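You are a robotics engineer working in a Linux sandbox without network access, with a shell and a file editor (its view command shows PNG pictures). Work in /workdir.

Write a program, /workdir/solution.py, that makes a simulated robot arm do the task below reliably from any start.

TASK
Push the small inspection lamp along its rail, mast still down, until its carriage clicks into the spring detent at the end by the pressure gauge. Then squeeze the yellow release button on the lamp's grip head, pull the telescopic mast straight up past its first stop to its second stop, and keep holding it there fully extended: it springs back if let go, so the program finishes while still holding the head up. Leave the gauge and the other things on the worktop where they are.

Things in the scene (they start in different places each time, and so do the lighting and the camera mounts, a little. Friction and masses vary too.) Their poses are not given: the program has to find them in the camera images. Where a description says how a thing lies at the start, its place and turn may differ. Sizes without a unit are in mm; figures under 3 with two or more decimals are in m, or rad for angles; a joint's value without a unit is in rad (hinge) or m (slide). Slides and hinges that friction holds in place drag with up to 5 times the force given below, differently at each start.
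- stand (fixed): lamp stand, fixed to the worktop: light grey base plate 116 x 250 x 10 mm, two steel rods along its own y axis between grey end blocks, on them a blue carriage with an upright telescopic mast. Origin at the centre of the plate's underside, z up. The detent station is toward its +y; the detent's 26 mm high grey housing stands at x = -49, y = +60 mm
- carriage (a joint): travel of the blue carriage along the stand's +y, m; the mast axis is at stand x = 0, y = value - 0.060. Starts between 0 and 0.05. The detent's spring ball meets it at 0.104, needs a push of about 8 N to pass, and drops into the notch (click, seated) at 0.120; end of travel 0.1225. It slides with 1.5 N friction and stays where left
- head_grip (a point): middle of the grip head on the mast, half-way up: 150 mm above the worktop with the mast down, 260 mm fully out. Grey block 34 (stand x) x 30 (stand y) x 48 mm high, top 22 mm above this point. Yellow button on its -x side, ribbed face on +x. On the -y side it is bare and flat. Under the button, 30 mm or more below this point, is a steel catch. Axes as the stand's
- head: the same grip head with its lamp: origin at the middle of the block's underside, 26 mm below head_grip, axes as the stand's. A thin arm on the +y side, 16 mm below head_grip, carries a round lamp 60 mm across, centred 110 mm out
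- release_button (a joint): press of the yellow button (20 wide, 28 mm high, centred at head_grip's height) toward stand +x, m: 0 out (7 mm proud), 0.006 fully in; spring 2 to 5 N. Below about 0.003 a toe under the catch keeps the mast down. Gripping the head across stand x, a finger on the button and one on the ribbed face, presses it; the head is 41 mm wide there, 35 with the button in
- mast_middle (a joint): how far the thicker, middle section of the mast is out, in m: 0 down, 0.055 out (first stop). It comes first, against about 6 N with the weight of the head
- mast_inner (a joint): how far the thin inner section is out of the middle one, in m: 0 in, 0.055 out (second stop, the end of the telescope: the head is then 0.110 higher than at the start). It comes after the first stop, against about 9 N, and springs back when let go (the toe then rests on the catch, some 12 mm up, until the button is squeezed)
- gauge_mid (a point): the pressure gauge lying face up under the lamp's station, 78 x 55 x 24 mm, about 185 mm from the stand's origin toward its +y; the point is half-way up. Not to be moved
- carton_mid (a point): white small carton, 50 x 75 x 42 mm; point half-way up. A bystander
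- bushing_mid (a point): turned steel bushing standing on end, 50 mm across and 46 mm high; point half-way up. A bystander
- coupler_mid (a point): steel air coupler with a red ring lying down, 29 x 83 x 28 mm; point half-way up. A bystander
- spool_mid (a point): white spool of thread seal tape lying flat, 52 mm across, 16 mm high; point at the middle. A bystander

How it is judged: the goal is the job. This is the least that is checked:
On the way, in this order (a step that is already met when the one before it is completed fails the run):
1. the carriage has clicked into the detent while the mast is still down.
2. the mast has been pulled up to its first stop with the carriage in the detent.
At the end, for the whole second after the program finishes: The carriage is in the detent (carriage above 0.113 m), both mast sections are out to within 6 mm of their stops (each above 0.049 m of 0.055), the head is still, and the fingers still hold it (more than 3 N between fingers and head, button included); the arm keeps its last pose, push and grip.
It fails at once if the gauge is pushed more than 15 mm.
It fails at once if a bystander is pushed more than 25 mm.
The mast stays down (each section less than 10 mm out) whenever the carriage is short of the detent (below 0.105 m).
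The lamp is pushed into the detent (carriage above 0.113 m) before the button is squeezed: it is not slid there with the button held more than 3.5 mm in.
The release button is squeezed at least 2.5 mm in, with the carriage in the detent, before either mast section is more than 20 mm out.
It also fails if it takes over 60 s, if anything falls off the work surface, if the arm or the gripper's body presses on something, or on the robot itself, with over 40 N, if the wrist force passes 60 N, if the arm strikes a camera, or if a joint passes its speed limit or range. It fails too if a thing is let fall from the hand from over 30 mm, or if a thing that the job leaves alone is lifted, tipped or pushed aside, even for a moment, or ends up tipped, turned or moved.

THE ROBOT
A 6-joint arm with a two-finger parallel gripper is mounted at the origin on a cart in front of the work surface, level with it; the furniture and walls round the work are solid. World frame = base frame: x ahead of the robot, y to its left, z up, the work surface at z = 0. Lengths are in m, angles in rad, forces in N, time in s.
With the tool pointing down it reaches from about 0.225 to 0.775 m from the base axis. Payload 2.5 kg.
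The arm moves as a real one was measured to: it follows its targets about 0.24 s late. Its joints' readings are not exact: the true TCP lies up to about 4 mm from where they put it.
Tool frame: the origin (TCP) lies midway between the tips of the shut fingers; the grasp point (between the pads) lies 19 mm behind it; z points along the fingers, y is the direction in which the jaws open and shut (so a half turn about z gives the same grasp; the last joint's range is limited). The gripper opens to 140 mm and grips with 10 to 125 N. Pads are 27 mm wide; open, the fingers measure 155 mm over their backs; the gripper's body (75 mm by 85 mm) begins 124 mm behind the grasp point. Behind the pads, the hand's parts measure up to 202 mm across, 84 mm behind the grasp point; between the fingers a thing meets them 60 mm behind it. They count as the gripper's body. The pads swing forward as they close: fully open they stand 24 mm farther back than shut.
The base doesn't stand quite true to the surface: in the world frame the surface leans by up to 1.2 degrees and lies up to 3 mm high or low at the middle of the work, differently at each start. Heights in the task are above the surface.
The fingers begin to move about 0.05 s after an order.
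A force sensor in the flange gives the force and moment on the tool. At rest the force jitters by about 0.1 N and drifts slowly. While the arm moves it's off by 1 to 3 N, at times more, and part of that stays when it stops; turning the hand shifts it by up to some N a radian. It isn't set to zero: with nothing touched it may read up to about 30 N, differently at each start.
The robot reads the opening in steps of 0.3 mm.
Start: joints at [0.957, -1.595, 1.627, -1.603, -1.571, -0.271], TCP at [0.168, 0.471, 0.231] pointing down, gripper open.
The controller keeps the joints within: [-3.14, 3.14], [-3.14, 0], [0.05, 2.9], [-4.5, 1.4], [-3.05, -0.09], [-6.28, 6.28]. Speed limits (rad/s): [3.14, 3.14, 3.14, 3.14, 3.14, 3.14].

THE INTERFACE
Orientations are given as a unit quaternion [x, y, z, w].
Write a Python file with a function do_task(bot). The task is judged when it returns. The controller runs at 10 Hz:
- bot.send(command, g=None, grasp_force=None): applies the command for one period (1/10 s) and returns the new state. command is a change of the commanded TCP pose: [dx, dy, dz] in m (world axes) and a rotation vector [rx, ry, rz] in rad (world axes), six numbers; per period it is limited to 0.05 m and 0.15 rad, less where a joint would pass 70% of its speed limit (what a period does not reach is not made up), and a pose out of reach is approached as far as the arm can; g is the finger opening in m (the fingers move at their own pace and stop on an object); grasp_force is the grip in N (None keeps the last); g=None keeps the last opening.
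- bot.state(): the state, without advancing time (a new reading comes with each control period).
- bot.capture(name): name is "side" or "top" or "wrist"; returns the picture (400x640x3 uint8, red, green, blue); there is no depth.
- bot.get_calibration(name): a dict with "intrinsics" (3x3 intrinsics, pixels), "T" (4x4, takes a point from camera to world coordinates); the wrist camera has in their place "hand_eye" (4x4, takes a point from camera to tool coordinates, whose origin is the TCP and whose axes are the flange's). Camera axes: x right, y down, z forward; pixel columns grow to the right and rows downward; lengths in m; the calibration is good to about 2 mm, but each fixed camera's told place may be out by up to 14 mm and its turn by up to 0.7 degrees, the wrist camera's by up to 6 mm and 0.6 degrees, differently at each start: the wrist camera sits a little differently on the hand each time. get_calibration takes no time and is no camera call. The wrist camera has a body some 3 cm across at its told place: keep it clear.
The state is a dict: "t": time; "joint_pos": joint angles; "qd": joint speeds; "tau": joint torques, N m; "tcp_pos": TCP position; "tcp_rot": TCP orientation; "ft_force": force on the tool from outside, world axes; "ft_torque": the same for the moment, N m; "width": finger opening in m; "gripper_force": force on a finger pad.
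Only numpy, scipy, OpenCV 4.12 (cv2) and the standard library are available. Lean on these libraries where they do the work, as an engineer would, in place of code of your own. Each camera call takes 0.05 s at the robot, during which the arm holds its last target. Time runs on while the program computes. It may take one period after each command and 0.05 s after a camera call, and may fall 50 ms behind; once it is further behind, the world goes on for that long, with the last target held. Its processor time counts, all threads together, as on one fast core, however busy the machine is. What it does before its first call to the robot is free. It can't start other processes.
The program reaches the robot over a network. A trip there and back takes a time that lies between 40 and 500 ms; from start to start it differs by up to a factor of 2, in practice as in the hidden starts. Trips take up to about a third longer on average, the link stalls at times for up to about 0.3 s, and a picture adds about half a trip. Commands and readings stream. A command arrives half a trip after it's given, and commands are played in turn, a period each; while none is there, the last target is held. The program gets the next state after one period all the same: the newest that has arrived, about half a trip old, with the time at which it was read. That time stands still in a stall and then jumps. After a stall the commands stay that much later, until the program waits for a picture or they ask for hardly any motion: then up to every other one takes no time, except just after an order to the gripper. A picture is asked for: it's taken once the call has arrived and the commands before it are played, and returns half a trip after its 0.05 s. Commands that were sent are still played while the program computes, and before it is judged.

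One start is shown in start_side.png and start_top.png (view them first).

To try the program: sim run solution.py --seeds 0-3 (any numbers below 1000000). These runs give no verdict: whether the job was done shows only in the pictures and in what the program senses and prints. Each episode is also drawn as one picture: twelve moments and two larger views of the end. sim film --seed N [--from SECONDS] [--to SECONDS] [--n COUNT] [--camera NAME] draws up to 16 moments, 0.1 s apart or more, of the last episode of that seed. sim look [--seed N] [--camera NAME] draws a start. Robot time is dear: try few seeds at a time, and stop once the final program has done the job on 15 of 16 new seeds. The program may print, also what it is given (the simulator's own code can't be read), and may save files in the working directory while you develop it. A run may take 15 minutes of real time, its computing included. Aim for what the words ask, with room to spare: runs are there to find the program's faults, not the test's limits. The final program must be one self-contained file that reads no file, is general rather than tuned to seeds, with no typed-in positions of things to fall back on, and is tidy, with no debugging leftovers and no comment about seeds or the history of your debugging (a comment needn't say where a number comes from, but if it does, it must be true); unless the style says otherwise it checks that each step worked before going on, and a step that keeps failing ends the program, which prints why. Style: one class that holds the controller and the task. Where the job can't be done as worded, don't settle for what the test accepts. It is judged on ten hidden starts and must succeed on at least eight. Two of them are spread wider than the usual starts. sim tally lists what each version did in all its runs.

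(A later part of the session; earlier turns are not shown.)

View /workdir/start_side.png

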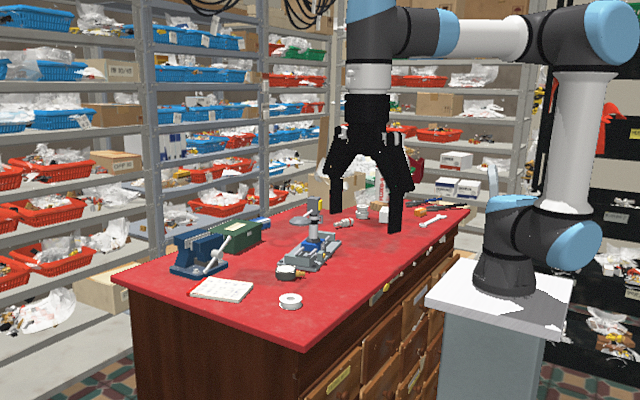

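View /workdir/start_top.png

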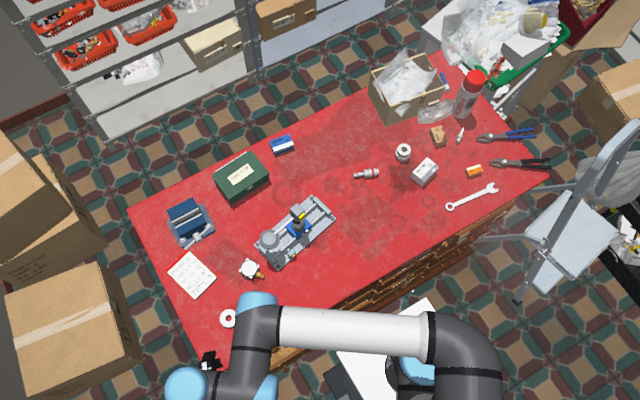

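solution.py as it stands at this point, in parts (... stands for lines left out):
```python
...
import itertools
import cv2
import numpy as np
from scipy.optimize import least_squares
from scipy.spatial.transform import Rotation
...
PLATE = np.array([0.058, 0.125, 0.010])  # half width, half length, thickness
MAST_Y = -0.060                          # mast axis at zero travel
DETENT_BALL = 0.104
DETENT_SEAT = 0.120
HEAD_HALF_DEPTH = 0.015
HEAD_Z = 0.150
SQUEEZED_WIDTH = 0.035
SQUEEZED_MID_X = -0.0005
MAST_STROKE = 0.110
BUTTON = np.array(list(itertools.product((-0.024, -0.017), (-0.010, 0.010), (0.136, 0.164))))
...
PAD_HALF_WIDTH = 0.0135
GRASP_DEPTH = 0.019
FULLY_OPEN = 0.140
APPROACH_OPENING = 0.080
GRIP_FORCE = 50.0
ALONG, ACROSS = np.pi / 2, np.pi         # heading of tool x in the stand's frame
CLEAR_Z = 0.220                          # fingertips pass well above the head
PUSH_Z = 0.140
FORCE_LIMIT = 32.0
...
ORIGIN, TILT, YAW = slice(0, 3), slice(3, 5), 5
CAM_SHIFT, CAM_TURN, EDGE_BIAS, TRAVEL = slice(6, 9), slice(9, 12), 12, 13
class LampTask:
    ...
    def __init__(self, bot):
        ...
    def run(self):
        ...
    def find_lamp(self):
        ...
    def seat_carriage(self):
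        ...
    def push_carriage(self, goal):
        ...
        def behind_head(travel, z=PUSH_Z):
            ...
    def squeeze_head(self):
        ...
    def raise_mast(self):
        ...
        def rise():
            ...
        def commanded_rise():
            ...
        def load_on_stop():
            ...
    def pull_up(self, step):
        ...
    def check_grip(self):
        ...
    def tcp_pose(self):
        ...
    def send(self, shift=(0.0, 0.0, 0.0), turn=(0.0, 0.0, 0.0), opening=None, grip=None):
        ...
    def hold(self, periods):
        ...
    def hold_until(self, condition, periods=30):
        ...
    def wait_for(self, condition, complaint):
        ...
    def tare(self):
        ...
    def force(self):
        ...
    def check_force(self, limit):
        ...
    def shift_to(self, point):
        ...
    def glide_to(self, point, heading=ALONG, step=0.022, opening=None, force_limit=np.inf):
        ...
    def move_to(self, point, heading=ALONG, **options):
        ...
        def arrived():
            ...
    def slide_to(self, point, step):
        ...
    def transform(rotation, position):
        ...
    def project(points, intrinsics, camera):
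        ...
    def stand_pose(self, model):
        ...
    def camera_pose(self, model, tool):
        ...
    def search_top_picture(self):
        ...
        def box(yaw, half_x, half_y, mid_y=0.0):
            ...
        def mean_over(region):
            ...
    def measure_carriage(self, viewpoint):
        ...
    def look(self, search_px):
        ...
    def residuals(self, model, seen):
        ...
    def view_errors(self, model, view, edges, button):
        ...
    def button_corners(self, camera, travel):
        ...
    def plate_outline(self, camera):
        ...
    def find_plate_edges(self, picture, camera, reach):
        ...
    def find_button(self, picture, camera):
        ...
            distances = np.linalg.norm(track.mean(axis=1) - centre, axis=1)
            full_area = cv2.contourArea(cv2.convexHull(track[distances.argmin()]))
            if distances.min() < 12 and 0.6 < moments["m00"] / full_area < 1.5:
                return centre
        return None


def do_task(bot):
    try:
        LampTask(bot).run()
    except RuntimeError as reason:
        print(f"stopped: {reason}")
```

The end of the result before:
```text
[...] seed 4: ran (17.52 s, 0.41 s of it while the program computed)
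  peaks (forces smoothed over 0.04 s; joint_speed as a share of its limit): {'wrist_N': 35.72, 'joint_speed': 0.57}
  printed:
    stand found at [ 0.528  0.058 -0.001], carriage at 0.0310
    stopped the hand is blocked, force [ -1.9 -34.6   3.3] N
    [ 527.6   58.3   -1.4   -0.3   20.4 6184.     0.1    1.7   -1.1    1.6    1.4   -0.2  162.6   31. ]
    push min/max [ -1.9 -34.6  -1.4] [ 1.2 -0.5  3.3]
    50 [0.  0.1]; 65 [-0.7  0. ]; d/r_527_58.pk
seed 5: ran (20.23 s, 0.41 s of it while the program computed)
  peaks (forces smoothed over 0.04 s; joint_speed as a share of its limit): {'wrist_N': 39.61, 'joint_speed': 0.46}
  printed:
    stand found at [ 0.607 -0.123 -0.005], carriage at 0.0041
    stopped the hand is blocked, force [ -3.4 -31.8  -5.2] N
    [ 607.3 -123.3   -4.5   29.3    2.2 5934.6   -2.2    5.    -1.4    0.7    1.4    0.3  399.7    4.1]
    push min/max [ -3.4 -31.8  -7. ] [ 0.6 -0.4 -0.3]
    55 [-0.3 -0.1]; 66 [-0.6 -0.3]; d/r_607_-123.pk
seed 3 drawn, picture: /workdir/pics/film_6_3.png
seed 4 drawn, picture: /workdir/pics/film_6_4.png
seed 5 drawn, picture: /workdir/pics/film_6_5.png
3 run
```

```bash
cd /workdir; cat > t3.py <<'E'
import pickle,numpy as np,sys
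np.set_printoptions(precision=1,suppress=True,linewidth=200,floatmode='fixed')
D=pickle.load(open(sys.argv[1],'rb'))
for n,c,s,f,S in D['log']:
    R=S[:3,:3];q=((s['tcp_pos']-S[:3,3])@R+[0,.0885,0])*1e3
    if sys.argv[2] in n and q[1]>float(sys.argv[3]):print(n[0],'%.2f'%s['t'],((c-S[:3,3])@R+[0,.0885,0])*1e3,q,f,'%.1f %.1f'%(s['width']*1e3,s['gripper_force']))
E
for f in d/r_427_-41.pk d/r_527_58.pk d/r_607_-123.pk; do echo $f; python t3.py $f slide_to 95; done; python t3.py d/r_607_-123.pk slide_to -20 | head -30
```

```text
d/r_427_-41.pk
slide_to 15.83 [ -0.0 104.0 140.0] [ -0.2  96.6 140.2] [-1.0 -9.1 -1.4] -0.0 3.7
slide_to 15.93 [ -0.0 104.7 140.0] [ -0.2  98.9 140.2] [-1.4 -8.4 -0.6] -0.0 3.7
slide_to 16.02 [ -0.0 105.4 140.0] [ -0.2 100.3 140.2] [-1.8 -8.5 -2.1] -0.0 3.7
slide_to 16.13 [ -0.0 106.1 140.0] [ -0.2 101.6 140.2] [-1.5 -8.7 -1.7] -0.0 3.7
slide_to 16.23 [ -0.0 106.8 140.0] [ -0.2 102.4 140.2] [-1.1 -8.6 -0.7] -0.0 3.7
slide_to 16.33 [ -0.0 107.4 140.0] [ -0.2 103.2 140.2] [-1.0 -8.4 -1.2] -0.0 3.7
slide_to 16.43 [ -0.0 108.1 140.0] [ -0.2 103.9 140.2] [-1.8 -8.0 -0.8] -0.0 3.7
slide_to 16.53 [ -0.0 108.8 140.0] [ -0.2 104.6 140.2] [-1.6 -8.1 -1.4] -0.0 3.7
slide_to 16.63 [ -0.0 109.5 140.0] [ -0.2 105.3 140.2] [-1.7 -8.0 -1.3] -0.0 3.8
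slide_to 16.73 [ -0.0 110.1 140.0] [ -0.2 105.8 140.2] [ -1.7 -10.4  -3.1] -0.0 4.8
slide_to 16.83 [ -0.0 110.8 140.0] [ -0.2 106.3 140.2] [ -1.4 -12.2  -4.0] -0.0 5.8
slide_to 16.93 [ -0.0 111.5 140.0] [ -0.2 106.7 140.3] [ -1.0 -14.1  -4.7] -0.0 6.9
slide_to 17.02 [ -0.0 112.2 140.0] [ -0.2 107.1 140.3] [ -0.6 -16.8  -4.9] -0.0 8.0
slide_to 17.13 [ -0.0 112.9 140.0] [ -0.2 107.4 140.5] [ -0.6 -18.8  -4.7] -0.0 9.2
slide_to 17.23 [ -0.0 113.5 140.0] [ -0.2 107.8 140.6] [  0.2 -21.6  -4.4] -0.0 10.3
slide_to 17.33 [ -0.0 114.2 140.0] [ -0.3 108.2 140.7] [ -0.5 -23.7  -4.7] -0.0 11.5
slide_to 17.43 [ -0.0 114.9 140.0] [ -0.2 108.6 140.8] [ -0.9 -25.7  -4.3] -0.0 12.7
slide_to 17.53 [ -0.0 115.6 140.0] [ -0.2 109.4 140.8] [ -0.9 -23.9  -4.6] -0.0 11.6
slide_to 17.63 [ -0.0 116.3 140.0] [ -0.2 110.4 140.7] [ -0.6 -18.3  -3.9] -0.0 8.4
slide_to 17.73 [ -0.0 116.9 140.0] [ -0.2 112.1 140.3] [ -0.3 -12.3  -3.7] -0.0 5.9
slide_to 17.83 [ -0.0 117.6 140.0] [ -0.2 112.9 140.2] [ -0.5 -11.7  -3.4] -0.0 5.4
slide_to 17.93 [ -0.0 118.3 140.0] [ -0.2 114.0 140.2] [-0.5 -8.3 -1.1] -0.0 3.7
slide_to 18.03 [ -0.0 119.0 140.0] [ -0.2 114.9 140.2] [-1.7 -7.3 -0.7] -0.0 3.0
slide_to 18.13 [ -0.0 119.6 140.0] [ -0.2 115.6 140.1] [-1.5 -7.3 -0.4] -0.0 2.8
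slide_to 18.23 [ -0.0 120.3 140.0] [ -0.2 116.4 140.1] [-1.4 -6.9 -0.0] -0.0 2.6
slide_to 18.32 [ -0.0 121.0 140.0] [ -0.2 117.1 140.1] [-0.9 -6.3  0.3] -0.0 2.3
d/r_527_58.pk
slide_to 14.11 [ -0.0 102.7 140.0] [  0.1  95.6 140.0] [ 0.9 -6.0 -1.2] 0.0 2.5
slide_to 14.22 [ -0.0 103.4 140.0] [  0.1  98.2 139.9] [ 0.7 -5.4 -1.3] 0.0 2.5
slide_to 14.32 [ -0.0 104.0 140.0] [  0.1 100.1 139.9] [ 0.8 -5.5 -1.4] 0.0 2.4
slide_to 14.40 [ -0.0 104.7 140.0] [  0.1 101.1 139.9] [ 1.0 -5.8 -1.3] 0.0 2.4
slide_to 14.52 [ -0.0 105.4 140.0] [  0.1 102.3 139.9] [ 0.8 -5.6 -0.5] 0.0 2.5
slide_to 14.61 [ -0.0 106.1 140.0] [  0.1 103.0 139.9] [ 1.2 -6.1 -0.3] 0.0 2.5
slide_to 14.71 [ -0.0 106.7 140.0] [  0.1 103.8 139.9] [ 0.8 -5.8 -0.9] 0.0 2.5
slide_to 14.81 [ -0.0 107.4 140.0] [  0.1 104.4 139.9] [ 0.9 -6.5 -0.5] 0.0 2.5
slide_to 14.92 [ -0.0 108.1 140.0] [  0.1 105.1 139.9] [ 1.1 -7.8 -0.5] 0.0 3.2
slide_to 15.02 [ -0.0 108.8 140.0] [  0.1 105.5 140.0] [  0.6 -10.4  -0.6] 0.0 4.2
slide_to 15.11 [ -0.0 109.5 140.0] [  0.1 105.9 140.0] [  0.7 -12.0  -0.6] -0.0 5.0
slide_to 15.22 [ -0.0 110.1 140.0] [  0.1 106.3 140.0] [  0.2 -13.7  -0.2] -0.0 6.2
slide_to 15.31 [ -0.0 110.8 140.0] [  0.2 106.7 140.0] [  0.7 -15.8  -0.4] -0.0 7.2
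slide_to 15.42 [ -0.0 111.5 140.0] [  0.2 107.0 140.0] [ -0.3 -18.2   1.3] -0.0 8.4
slide_to 15.52 [ -0.0 112.2 140.0] [  0.2 107.4 140.0] [ -0.6 -20.7   0.9] -0.0 9.6
slide_to 15.62 [ -0.0 112.9 140.0] [  0.2 107.8 140.1] [ -0.6 -22.9   1.6] -0.0 10.8
slide_to 15.72 [ -0.0 113.5 140.0] [  0.2 108.1 140.1] [ -1.0 -25.4   2.4] -0.0 12.0
slide_to 15.81 [ -0.0 114.2 140.0] [  0.2 108.4 140.1] [ -1.6 -27.4   2.9] -0.0 13.1
slide_to 15.92 [ -0.0 114.9 140.0] [  0.3 108.8 140.1] [ -1.4 -29.9   2.8] -0.0 14.4
slide_to 15.98 [ -0.0 115.6 140.0] [  0.3 109.0 140.1] [ -1.9 -31.4   2.8] -0.0 15.2
slide_to 16.12 [ -0.0 116.2 140.0] [  0.3 109.5 140.2] [ -1.9 -34.6   3.3] -0.0 16.8
d/r_607_-123.pk
slide_to 16.43 [  0.0 103.4 140.0] [ -0.4  95.2 139.4] [-0.4 -7.0 -6.0] -0.0 2.9
slide_to 16.54 [  0.0 104.0 140.0] [ -0.4  98.0 139.4] [-0.6 -6.6 -5.7] -0.0 2.9
slide_to 16.64 [  0.0 104.7 140.0] [ -0.4  99.8 139.4] [-1.5 -5.8 -4.9] -0.0 2.8
slide_to 16.75 [  0.0 105.4 140.0] [ -0.4 101.2 139.4] [-2.0 -7.2 -5.2] -0.0 2.8
slide_to 16.84 [  0.0 106.1 140.0] [ -0.4 102.1 139.4] [-2.3 -7.1 -4.8] -0.0 2.8
slide_to 16.94 [  0.0 106.8 140.0] [ -0.4 102.9 139.4] [-2.2 -6.7 -5.3] -0.0 2.8
slide_to 17.04 [  0.0 107.4 140.0] [ -0.4 103.6 139.4] [-1.9 -7.3 -5.7] -0.0 2.8
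slide_to 17.14 [  0.0 108.1 140.0] [ -0.4 104.3 139.4] [-1.5 -7.3 -5.2] -0.0 2.8
slide_to 17.23 [  0.0 108.8 140.0] [ -0.4 104.9 139.4] [-1.5 -6.5 -5.9] -0.0 2.8
slide_to 17.35 [  0.0 109.5 140.0] [ -0.4 105.7 139.4] [-1.9 -6.4 -6.1] -0.0 2.8
slide_to 17.44 [  0.0 110.1 140.0] [ -0.4 106.4 139.4] [-2.0 -6.8 -5.7] -0.0 2.8
slide_to 17.53 [  0.0 110.8 140.0] [ -0.5 107.0 139.4] [-1.6 -6.7 -6.6] -0.0 2.9
slide_to 17.65 [  0.0 111.5 140.0] [ -0.4 107.5 139.4] [-2.4 -9.1 -6.4] -0.0 4.0
slide_to 17.74 [  0.0 112.2 140.0] [ -0.4 107.9 139.4] [ -1.9 -11.0  -6.5] -0.0 4.9
slide_to 17.83 [  0.0 112.9 140.0] [ -0.4 108.2 139.4] [ -2.1 -12.1  -6.6] -0.0 5.5
slide_to 17.94 [  0.0 113.5 140.0] [ -0.4 108.7 139.4] [ -2.0 -14.3  -6.0] -0.0 6.6
slide_to 18.05 [  0.0 114.2 140.0] [ -0.4 109.1 139.4] [ -1.8 -16.1  -5.4] -0.0 7.7
slide_to 18.14 [  0.0 114.9 140.0] [ -0.4 109.4 139.4] [ -2.1 -18.7  -5.3] -0.0 8.7
slide_to 18.24 [  0.0 115.6 140.0] [ -0.4 109.7 139.4] [ -2.8 -20.8  -5.1] -0.0 9.8
slide_to 18.34 [  0.0 116.3 140.0] [ -0.4 110.1 139.4] [ -2.7 -22.8  -5.0] -0.0 10.8
slide_to 18.44 [  0.0 116.9 140.0] [ -0.3 110.4 139.4] [ -3.0 -24.7  -5.1] -0.0 11.9
slide_to 18.55 [  0.0 117.6 140.0] [ -0.3 110.8 139.4] [ -3.0 -26.9  -5.1] -0.0 13.1
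slide_to 18.64 [  0.0 118.3 140.0] [ -0.3 111.1 139.4] [ -3.3 -29.1  -4.7] -0.0 14.1
slide_to 18.75 [ -0.0 119.0 140.0] [ -0.3 111.4 139.4] [ -3.4 -31.8  -5.2] -0.0 15.3
slide_to 11.24 [ -0.0  -6.8 140.0] [ -0.0  -7.9 140.1] [ 0.6 -0.5 -1.0] 0.0 0.0
slide_to 11.35 [ -0.0  -5.6 140.0] [  0.0  -7.9 140.1] [ 0.5 -0.7 -0.7] 0.0 0.0
slide_to 11.45 [ -0.0  -4.4 140.0] [  0.0  -7.7 140.0] [ 0.1 -0.6 -0.6] 0.0 0.0
slide_to 11.55 [ -0.0  -3.3 140.0] [  0.0  -7.0 140.0] [ 0.4 -0.8 -0.7] 0.0 0.0
slide_to 11.65 [ -0.0  -2.1 140.0] [  0.0  -6.1 140.0] [ 0.4 -0.4 -0.3] 0.0 0.0
slide_to 11.74 [ -0.0  -0.9 140.0] [  0.0  -5.1 140.0] [-0.4 -1.1 -0.9] 0.0 0.0
slide_to 11.85 [ -0.0   0.2 140.0] [  0.0  -3.9 140.0] [-0.7 -1.2 -0.5] 0.0 0.0
slide_to 11.95 [ -0.0   1.4 140.0] [  0.0  -2.7 140.0] [-0.4 -1.0 -1.5] 0.0 0.0
slide_to 12.04 [ -0.0   2.6 140.0] [  0.0  -1.7 140.0] [-0.2 -0.7 -1.2] 0.0 0.0
slide_to 12.15 [ -0.0   3.7 140.0] [  0.0  -0.4 140.0] [ 0.0 -1.2 -0.4] 0.0 0.0
slide_to 12.24 [ -0.0   4.9 140.0] [  0.0   0.7 140.0] [ 0.1 -0.9 -0.5] 0.0 0.0
slide_to 12.35 [ -0.0   6.1 140.0] [  0.0   1.9 140.0] [-0.8 -1.1 -1.2] 0.0 0.0
slide_to 12.44 [ -0.0   8.5 140.0] [  0.0   3.0 140.0] [ 0.3 -1.0 -1.1] 0.0 0.0
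slide_to 12.55 [ -0.0  11.0 140.0] [  0.0   4.2 140.0] [-0.4 -1.5 -1.2] 0.0 0.0
slide_to 12.64 [  0.0  13.4 140.0] [  0.0   5.0 140.0] [-0.2 -7.3 -0.3] 0.0 2.9
slide_to 12.75 [  0.0  15.9 140.0] [  0.0   6.7 140.0] [-0.9 -6.7 -1.1] 0.0 2.9
slide_to 12.83 [  0.0  18.4 140.0] [ -0.0   8.5 140.0] [-0.4 -6.7 -0.8] 0.0 2.9
slide_to 12.93 [  0.0  20.8 140.0] [ -0.0  10.8 140.0] [ 0.1 -6.7 -1.7] 0.0 2.9
slide_to 13.05 [  0.0  23.3 140.0] [ -0.0  13.6 140.0] [-0.6 -6.5 -1.9] 0.0 2.9
slide_to 13.14 [  0.0  25.7 140.0] [ -0.0  15.9 140.0] [-0.1 -7.2 -2.0] 0.0 2.9
slide_to 13.22 [  0.0  28.2 140.0] [ -0.0  17.9 139.9] [-0.3 -6.8 -1.9] 0.0 2.9
slide_to 13.35 [  0.0  30.7 140.0] [ -0.1  21.0 139.9] [-0.2 -6.7 -2.2] 0.0 2.9
slide_to 13.44 [  0.0  33.1 140.0] [ -0.1  23.2 139.9] [-0.4 -7.3 -2.3] -0.0 2.9
slide_to 13.55 [  0.0  35.6 140.0] [ -0.1  25.9 139.9] [-0.8 -6.7 -2.6] -0.0 2.9
slide_to 13.65 [  0.0  38.0 140.0] [ -0.1  28.4 139.9] [-0.4 -6.7 -2.5] -0.0 2.9
slide_to 13.74 [  0.0  40.5 140.0] [ -0.1  30.6 139.9] [-0.0 -7.4 -2.9] -0.0 2.9
slide_to 13.84 [  0.0  43.0 140.0] [ -0.1  33.1 139.8] [ 0.3 -6.8 -2.7] -0.0 2.9
slide_to 13.93 [  0.0  45.4 140.0] [ -0.1  35.1 139.8] [-0.8 -6.5 -2.4] -0.0 2.9
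slide_to 14.04 [  0.0  47.9 140.0] [ -0.1  38.0 139.8] [-0.5 -7.1 -3.3] -0.0 2.9
slide_to 14.13 [  0.0  50.3 140.0] [ -0.2  40.3 139.8] [-1.0 -6.5 -3.6] -0.0 2.9
```

View /workdir/pics/film_6_4.png

```bash
cd /workdir; sim film --seed 4 --from 14.5 --to 17.5 --n 6 --camera wrist; sim film --seed 5 --from 17.2 --to 20.2 --n 6 --camera wrist
```

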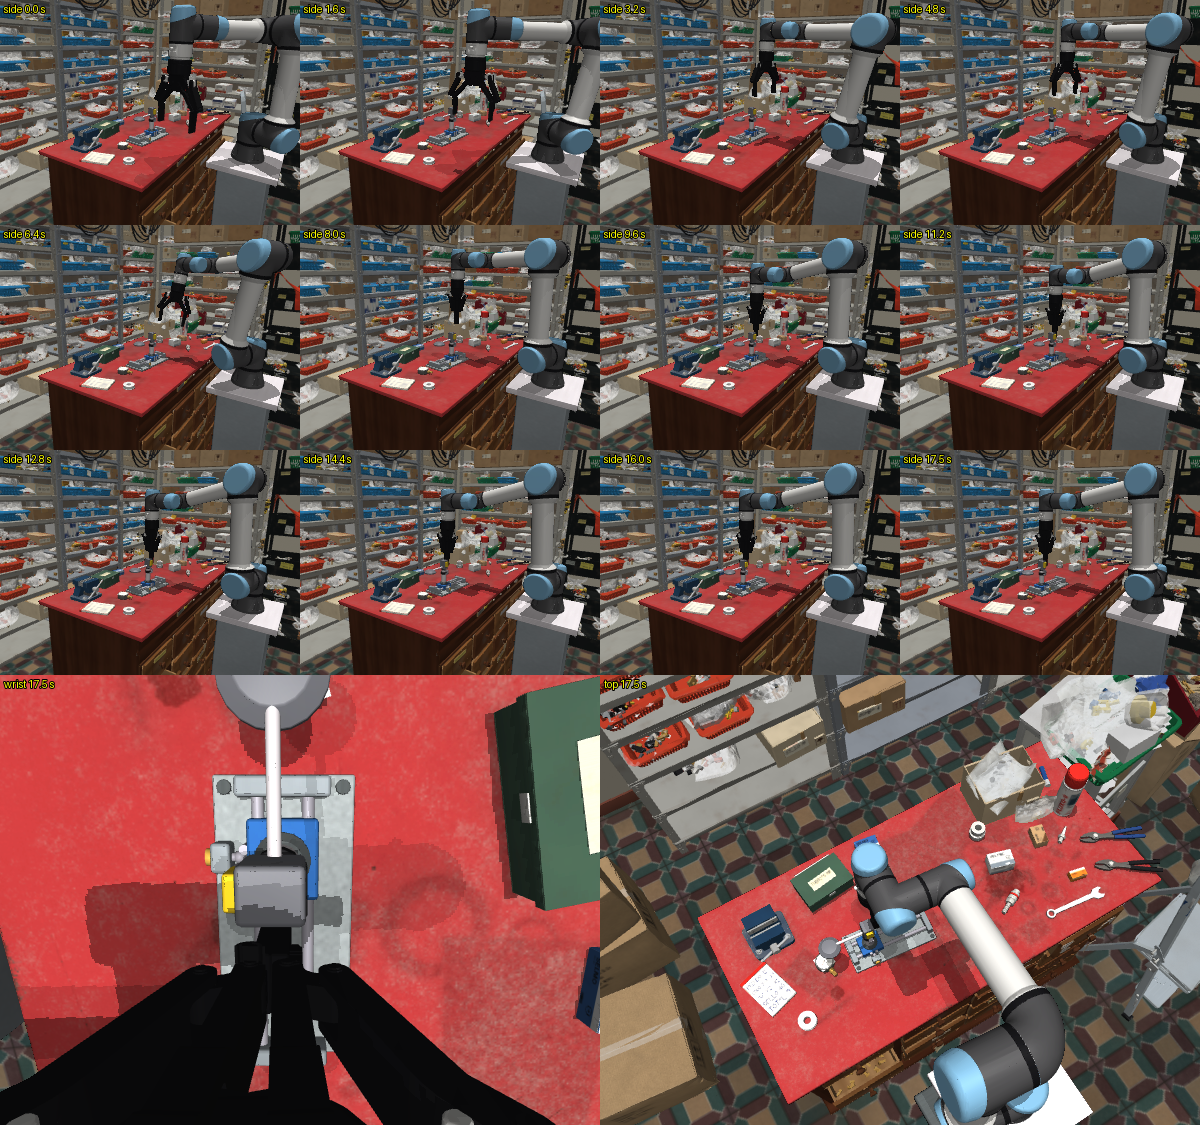

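```text
picture: /workdir/pics/part_0_4.png
picture: /workdir/pics/part_1_5.png
```

View /workdir/pics/part_0_4.png

View /workdir/pics/part_1_5.png

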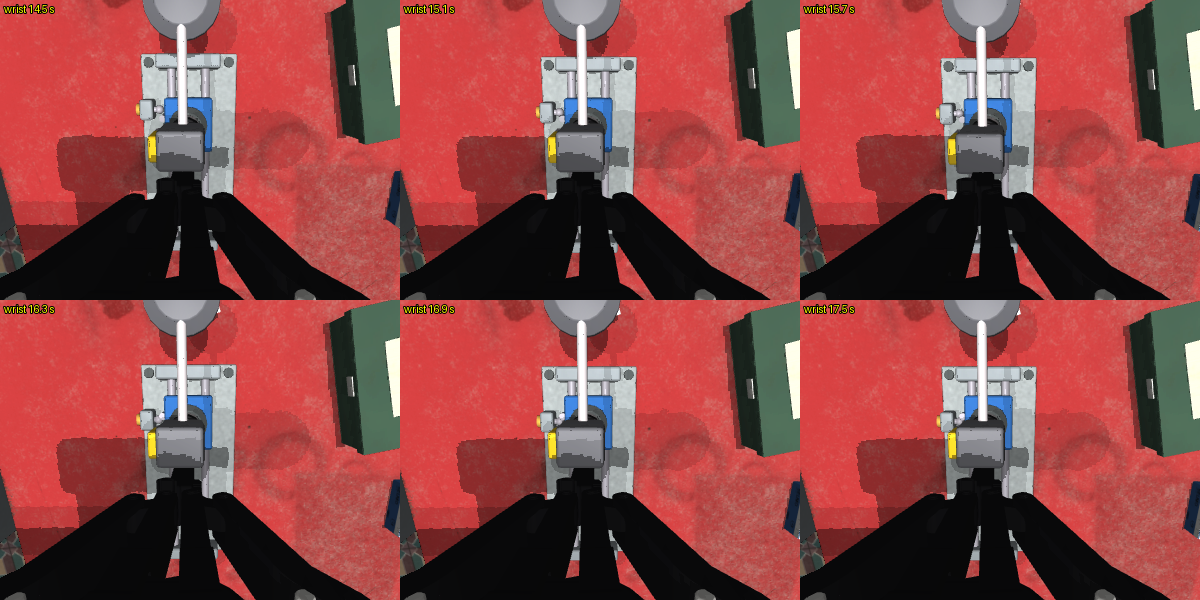

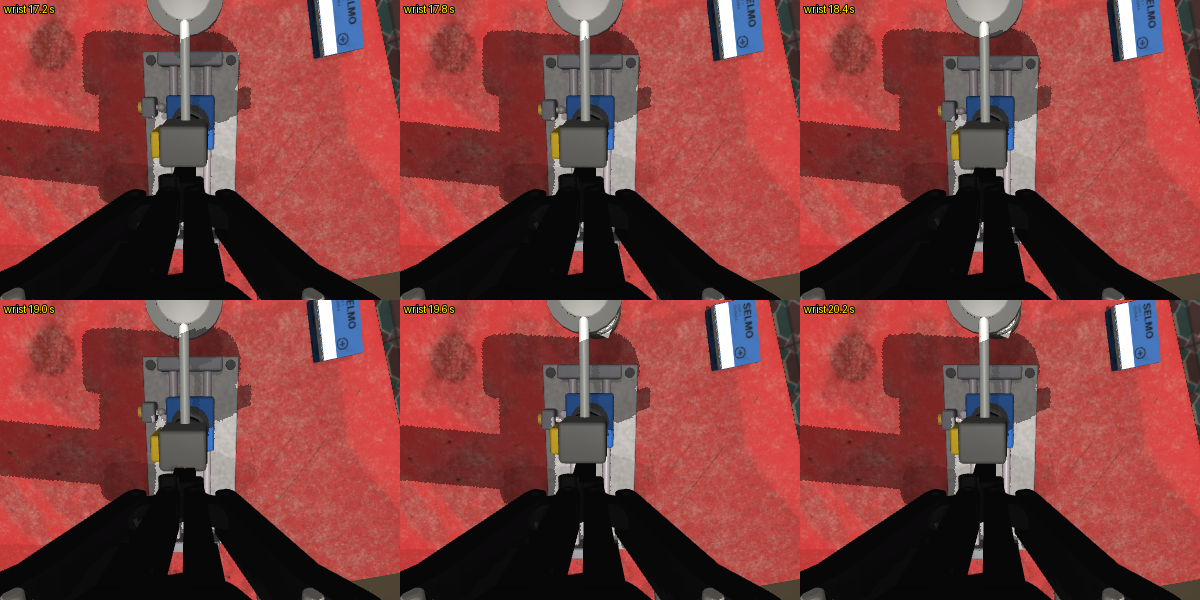

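```bash
cd /workdir; for mode in dwell fast; do sed 's/^def do_task/def real_task/' solution.py > e_$mode.py; cat >> e_$mode.py <<E
def do_task(bot):
    np.set_printoptions(precision=1,suppress=True,linewidth=200,floatmode='fixed')
    T=LampTask(bot);T.find_lamp();q=T.model[-1];S=T.stand_pose(T.model)
    bh=lambda t,z=PUSH_Z:[0,t-.0885,z]
    T.move_to(bh(q-.012,CLEAR_Z),opening=0.);T.tare();T.move_to(bh(q-.012),step=.008)
    T.check_force=lambda l:None
    T.slide_to(bh(q+.002),.0012);T.slide_to(bh(.085),.003)
    snd=T.send
    def send(*a,**k):
        snd(*a,**k);print('%.2f %.1f %.2f'%(T.state['t'],(T.target_pos-S[:3,3])@S[:3,1]*1e3+88.5,(T.state['tcp_pos']-S[:3,3])@S[:3,1]*1e3+88.5),T.force())
    T.send=send
    if "$mode"=="fast":
        T.slide_to(bh(.121),.006);T.hold(12)
    else:
        T.slide_to(bh(.105),.003);T.slide_to(bh(.115),.001);T.hold(25);T.slide_to(bh(.122),.0002);T.hold(6)
E
sim run e_$mode.py --seeds 5; done
```

```text
seed 5: ran (24.83 s, 0.41 s of it while the program computed)
  peaks (forces smoothed over 0.04 s; joint_speed as a share of its limit): {'wrist_N': 33.72, 'joint_speed': 0.46}
  printed:
    stand found at [ 0.6 -0.1 -0.0], carriage at 0.0041
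    15.14 87.9 76.36 [-1.1 -7.1 -6.1]
    15.24 90.7 79.28 [-1.8 -6.8 -5.3]
    15.26 93.6 79.77 [-1.6 -6.5 -5.9]
    15.44 96.4 85.08 [-1.2 -6.5 -6.3]
    15.54 99.3 87.49 [-1.2 -7.0 -5.9]
    15.62 102.1 89.39 [-1.6 -7.1 -5.6]
    15.73 105.0 92.08 [-1.2 -7.0 -6.1]
    15.85 106.0 95.22 [-1.1 -6.5 -5.9]
    15.95 107.0 98.00 [-2.2 -7.0 -6.1]
    16.04 108.0 100.53 [-1.5 -6.6 -6.2]
    16.15 109.0 102.88 [-1.4 -7.7 -5.7]
    16.24 110.0 104.35 [-0.5 -6.9 -6.8]
    16.34 111.0 105.63 [-1.0 -7.3 -6.3]
    16.43 112.0 106.56 [-0.7 -7.0 -6.1]
    16.54 113.0 107.57 [-0.7 -9.4 -5.4]
    16.64 114.0 108.15 [ -1.7 -11.6  -4.6]
    16.75 115.0 108.76 [ -2.5 -15.1  -4.6]
    16.84 115.0 109.35 [ -3.0 -17.5  -4.1]
    16.94 115.0 109.89 [ -3.2 -20.3  -4.5]
    17.04 115.0 110.37 [ -3.1 -23.8  -4.7]
    17.14 115.0 110.68 [ -3.0 -25.6  -4.4]
    17.23 115.0 110.81 [ -3.2 -26.0  -4.8]
    17.35 115.0 110.89 [ -3.5 -26.2  -5.1]
    17.44 115.0 110.92 [ -3.6 -26.4  -4.6]
    17.53 115.0 110.92 [ -3.3 -26.4  -5.3]
    17.65 115.0 110.92 [ -3.8 -26.5  -5.1]
    17.74 115.0 110.92 [ -3.4 -26.6  -5.4]
    17.83 115.0 110.94 [ -3.3 -26.3  -5.1]
    17.94 115.0 110.93 [ -3.5 -26.5  -5.1]
    18.05 115.0 110.93 [ -3.2 -26.1  -4.7]
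    18.14 115.0 110.94 [ -3.2 -26.3  -4.8]
    18.24 115.0 110.92 [ -3.6 -26.4  -5.0]
    18.34 115.0 110.94 [ -3.2 -26.7  -5.1]
    18.44 115.0 110.94 [ -3.6 -26.4  -5.0]
    18.55 115.0 110.94 [ -3.4 -26.2  -5.2]
    18.64 115.0 110.94 [ -3.2 -26.3  -5.0]
    18.75 115.0 110.94 [ -3.4 -26.6  -5.4]
    18.84 115.0 110.92 [ -3.2 -26.5  -5.1]
    18.95 115.0 110.94 [ -3.7 -26.4  -5.1]
    19.03 115.0 110.93 [ -3.3 -26.3  -4.9]
    19.14 115.0 110.92 [ -3.3 -26.5  -5.0]
    19.24 115.0 110.92 [ -3.3 -26.1  -5.3]
    19.33 115.2 110.94 [ -3.5 -26.5  -5.1]
    19.44 115.4 110.93 [ -3.5 -26.4  -5.1]
    19.55 115.6 110.94 [ -3.1 -26.7  -5.0]
    19.65 115.8 110.97 [ -3.4 -26.7  -5.1]
    19.74 116.0 111.05 [ -3.2 -27.0  -4.7]
    19.84 116.2 111.13 [ -3.4 -28.0  -4.8]
    19.95 116.4 111.23 [ -2.9 -28.8  -4.7]
    20.04 116.6 111.30 [ -3.2 -29.3  -4.9]
    20.14 116.8 111.42 [ -3.5 -29.9  -4.9]
    20.25 117.0 111.50 [ -3.5 -30.5  -4.5]
    20.33 117.2 111.58 [ -3.6 -31.1  -4.7]
    20.44 117.4 111.69 [ -3.6 -31.8  -4.8]
    20.54 117.6 111.80 [ -3.1 -32.5  -4.5]
    20.64 117.8 111.89 [ -3.2 -33.2  -4.7]
    20.73 118.0 111.98 [ -3.5 -34.0  -4.6]
    20.83 118.2 112.07 [ -3.7 -34.5  -4.1]
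    20.95 118.4 116.77 [ 0.5 -0.5 -0.5]
    21.04 118.6 117.63 [ 0.0 -1.3 -0.2]
    21.15 118.8 117.94 [ 0.5 -1.4 -0.3]
    21.24 119.0 118.14 [ 0.9 -1.0 -0.2]
    21.34 119.2 118.35 [ 0.8 -0.9 -0.2]
    21.45 119.4 118.56 [ 1.0 -0.9 -0.6]
    21.54 119.6 118.76 [ 0.7 -0.7 -0.5]
    21.65 119.8 118.98 [ 0.5 -0.9 -0.5]
    21.74 120.0 119.15 [ 0.5 -1.0 -0.9]
    21.84 120.2 119.36 [ 0.2 -0.7 -0.6]
    21.94 120.4 119.54 [ 0.7 -0.6 -0.9]
    22.05 120.6 119.76 [ 0.9 -0.6 -0.6]
    22.14 120.8 119.96 [-0.0 -0.6 -0.6]
    22.23 121.0 120.13 [ 0.1 -0.6 -1.2]
    22.35 121.2 120.36 [ 0.6 -0.5 -0.8]
    22.45 121.4 120.46 [ 0.2 -1.3 -0.6]
    22.55 121.6 120.57 [-0.2 -2.3 -0.6]
    22.64 121.8 120.64 [-0.4 -3.1 -0.4]
    22.73 122.0 120.72 [-0.1 -3.7 -0.1]
    22.84 122.0 120.82 [-0.4 -4.0 -0.1]
    22.94 122.0 121.00 [-0.5 -4.6 -0.9]
    23.02 122.0 121.11 [-0.3 -4.6 -0.4]
    23.14 122.0 121.18 [-0.6 -5.3 -0.7]
    23.25 122.0 121.22 [-0.2 -5.5  0.1]
    23.35 122.0 121.26 [-0.7 -5.7 -0.3]
seed 5 drawn, picture: /workdir/pics/film_7_5.png
1 run
seed 5: ran (18.33 s, 0.41 s of it while the program computed)
  peaks (forces smoothed over 0.04 s; joint_speed as a share of its limit): {'wrist_N': 30.66, 'joint_speed': 0.46}
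  printed:
    stand found at [ 0.6 -0.1 -0.0], carriage at 0.0041
    15.14 91.0 76.36 [-1.1 -7.1 -6.1]
    15.24 97.0 79.29 [-1.8 -6.9 -5.3]
    15.26 103.0 79.80 [-1.6 -6.7 -5.9]
    15.44 109.0 87.40 [-1.5 -6.6 -6.3]
    15.54 115.0 91.80 [-1.4 -7.2 -6.0]
    15.62 121.0 95.49 [-2.0 -7.4 -5.5]
    15.73 121.0 100.99 [-1.6 -7.0 -6.2]
    15.85 121.0 107.51 [-1.5 -7.1 -5.6]
    15.95 121.0 110.78 [ -3.6 -27.0  -5.3]
    16.04 121.0 112.81 [ -3.0 -18.4  -5.9]
    16.15 121.0 119.14 [ 0.1 -1.8 -0.5]
    16.24 121.0 120.21 [ 0.8 -1.1 -1.6]
    16.34 121.0 120.53 [ 0.5 -2.6 -1.3]
    16.43 121.0 120.58 [ 0.6 -3.0 -1.1]
    16.54 121.0 120.62 [ 0.6 -3.1 -0.8]
    16.64 121.0 120.65 [ 0.5 -2.9 -0.6]
    16.75 121.0 120.64 [ 0.1 -3.3 -0.9]
    16.84 121.0 120.64 [ 0.3 -3.0 -0.8]
seed 5 drawn, picture: /workdir/pics/film_8_5.png
1 run
```

```bash
cd /workdir; cat > t4.py <<'E'
import pickle,sys,numpy as np,cv2
from solution import *
np.set_printoptions(precision=1,suppress=True,linewidth=220)
O=[]
for f in sys.argv[1:]:
    D=pickle.load(open(f,'rb'));T=LampTask.__new__(LampTask);T.intrinsics=D['K'];T.hand_eye=D['he'];T.model=D['model'];row=[]
    for im,tool,k in D['views'][:2]:
        C=T.camera_pose(T.model,tool);E=T.find_plate_edges(im.astype(np.float32),C,4);e,b=T.view_errors(T.model,(im,tool,k),E,T.find_button(im.astype(np.float32),C));print(e,b)
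        o=cv2.resize(im[...,::-1],None,fx=3,fy=3,interpolation=cv2.INTER_CUBIC)
        for u,r in zip(E[2],e):cv2.circle(o,tuple(int(k) for k in (u+.5)*3),2,(0,255,0) if abs(r)<.4 else (255,0,0),-1)
        row.append(cv2.getRectSubPix(o,(780,780),tuple(T.project(np.zeros(3),T.intrinsics,C)*3)))
    O.append(np.hstack(row))
cv2.imwrite('m.png',np.vstack(O))
E
python t4.py d/r_607_-123.pk d/r_427_-41.pk
```

View /workdir/m.png

```text
[-0.  -0.  -0.2 -0.2 -0.1 -0.1  0.4 -0.4 -0.3 -0.1 -0.1 -0.4 -0.3 -0.3 -0.2 -0.  -0.2 -0.1 -0.2 -0.2 -0.1 -0.3  0.2  1.  -0.  -0.1 -0.1 -0.1 -0.1 -0.1  1.   0.8  1.1 -0.  -0.6 -0.7 -0.6 -0.6 -0.8 -0.7 -0.6 -0.6 -0.7
 -0.9  0.2  0.2  0.2  0.2  0.1 -2.5 -0.5 -0.1 -0.   0.   0.3 -0.1 -0.1  0.2  0.2] [-0.3 -0.1]
[ 0.2  0.2 -0.   0.   0.2  0.3  0.3  0.2  0.1  0.1  0.1  0.1  0.1  0.   0.   0.1  0.1  0.1  0.  -0.2 -0.  -0.1 -1.9 -2.  -0.3  0.2  0.1  0.3  0.2  0.2  0.3 -6.9 -6.7 -6.9 -6.9 -6.7 -4.3 -0.   0.2  0.1  0.1  0.2  0.2
  0.3  0.3  0.   0.3  0.2  0.3  0.5  0.4 -3.1 -6.2 -7.  -6.9 -5.9 -2.2  0.7  0.4  0.5  0.1  0.   0.   0.1  0.1 -0.   0.3  0.1  0.   0.   0.   0.1  0.2  0.  -0.  -0.2  0.1  0.   0.   0.1] [-0.6 -0.3]
[-1.  -0.8  0.  -1.7  0.1  0.   0.1  0.1  0.1  0.1  0.1  0.2  0.1  0.1 -0.1  0.1  0.1  0.1  0.2  0.   0.  -0.1 -0.2  0.4  0.3  0.4  0.3  0.4  0.3  0.3  0.1  0.   0.  -0.   0.2  0.1 -0.   0.1  0.1  0.1  0.2  0.1 -0.1
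  0.1  0.3  0.1  0.2  0.1 -0.1  0.1  0.1 -2.  -0.6  0.1 -0.   0.   0.   0.1  0.   0.   0. ] [-0.4  1.1]
[ 0.2  0.   0.2 -0.4  0.2 -0.2  0.  -0.1  0.1 -0.2 -0.   0.1  0.1 -0.1 -0.1  0.1  0.  -0.   0.   0.  -0.2 -0.  -2.8  0.3 -0.2 -0.1 -0.  -0.2 -0.1 -0.2 -0.1 -0.1 -0.1 -0.2 -0.2 -0.1 -0.  -0.1  0.   0.  -0.1  0.1 -0.1
 -0.1  0.1 -0.   0.  -0.1 -0.1  0.   0.1  0.2 -0.7 -0.7  0.3  0.1  0.1  0.2  0.1  0.3  0.1  0.1  0.1  0.   0.1 -1.  -0.8 -0.7 -0.3  0.1  0.1  0.2  0.1  0.2  0.2  0.2  0.1  0.1  0.1  0.1] [-0.1 -0.4]
```

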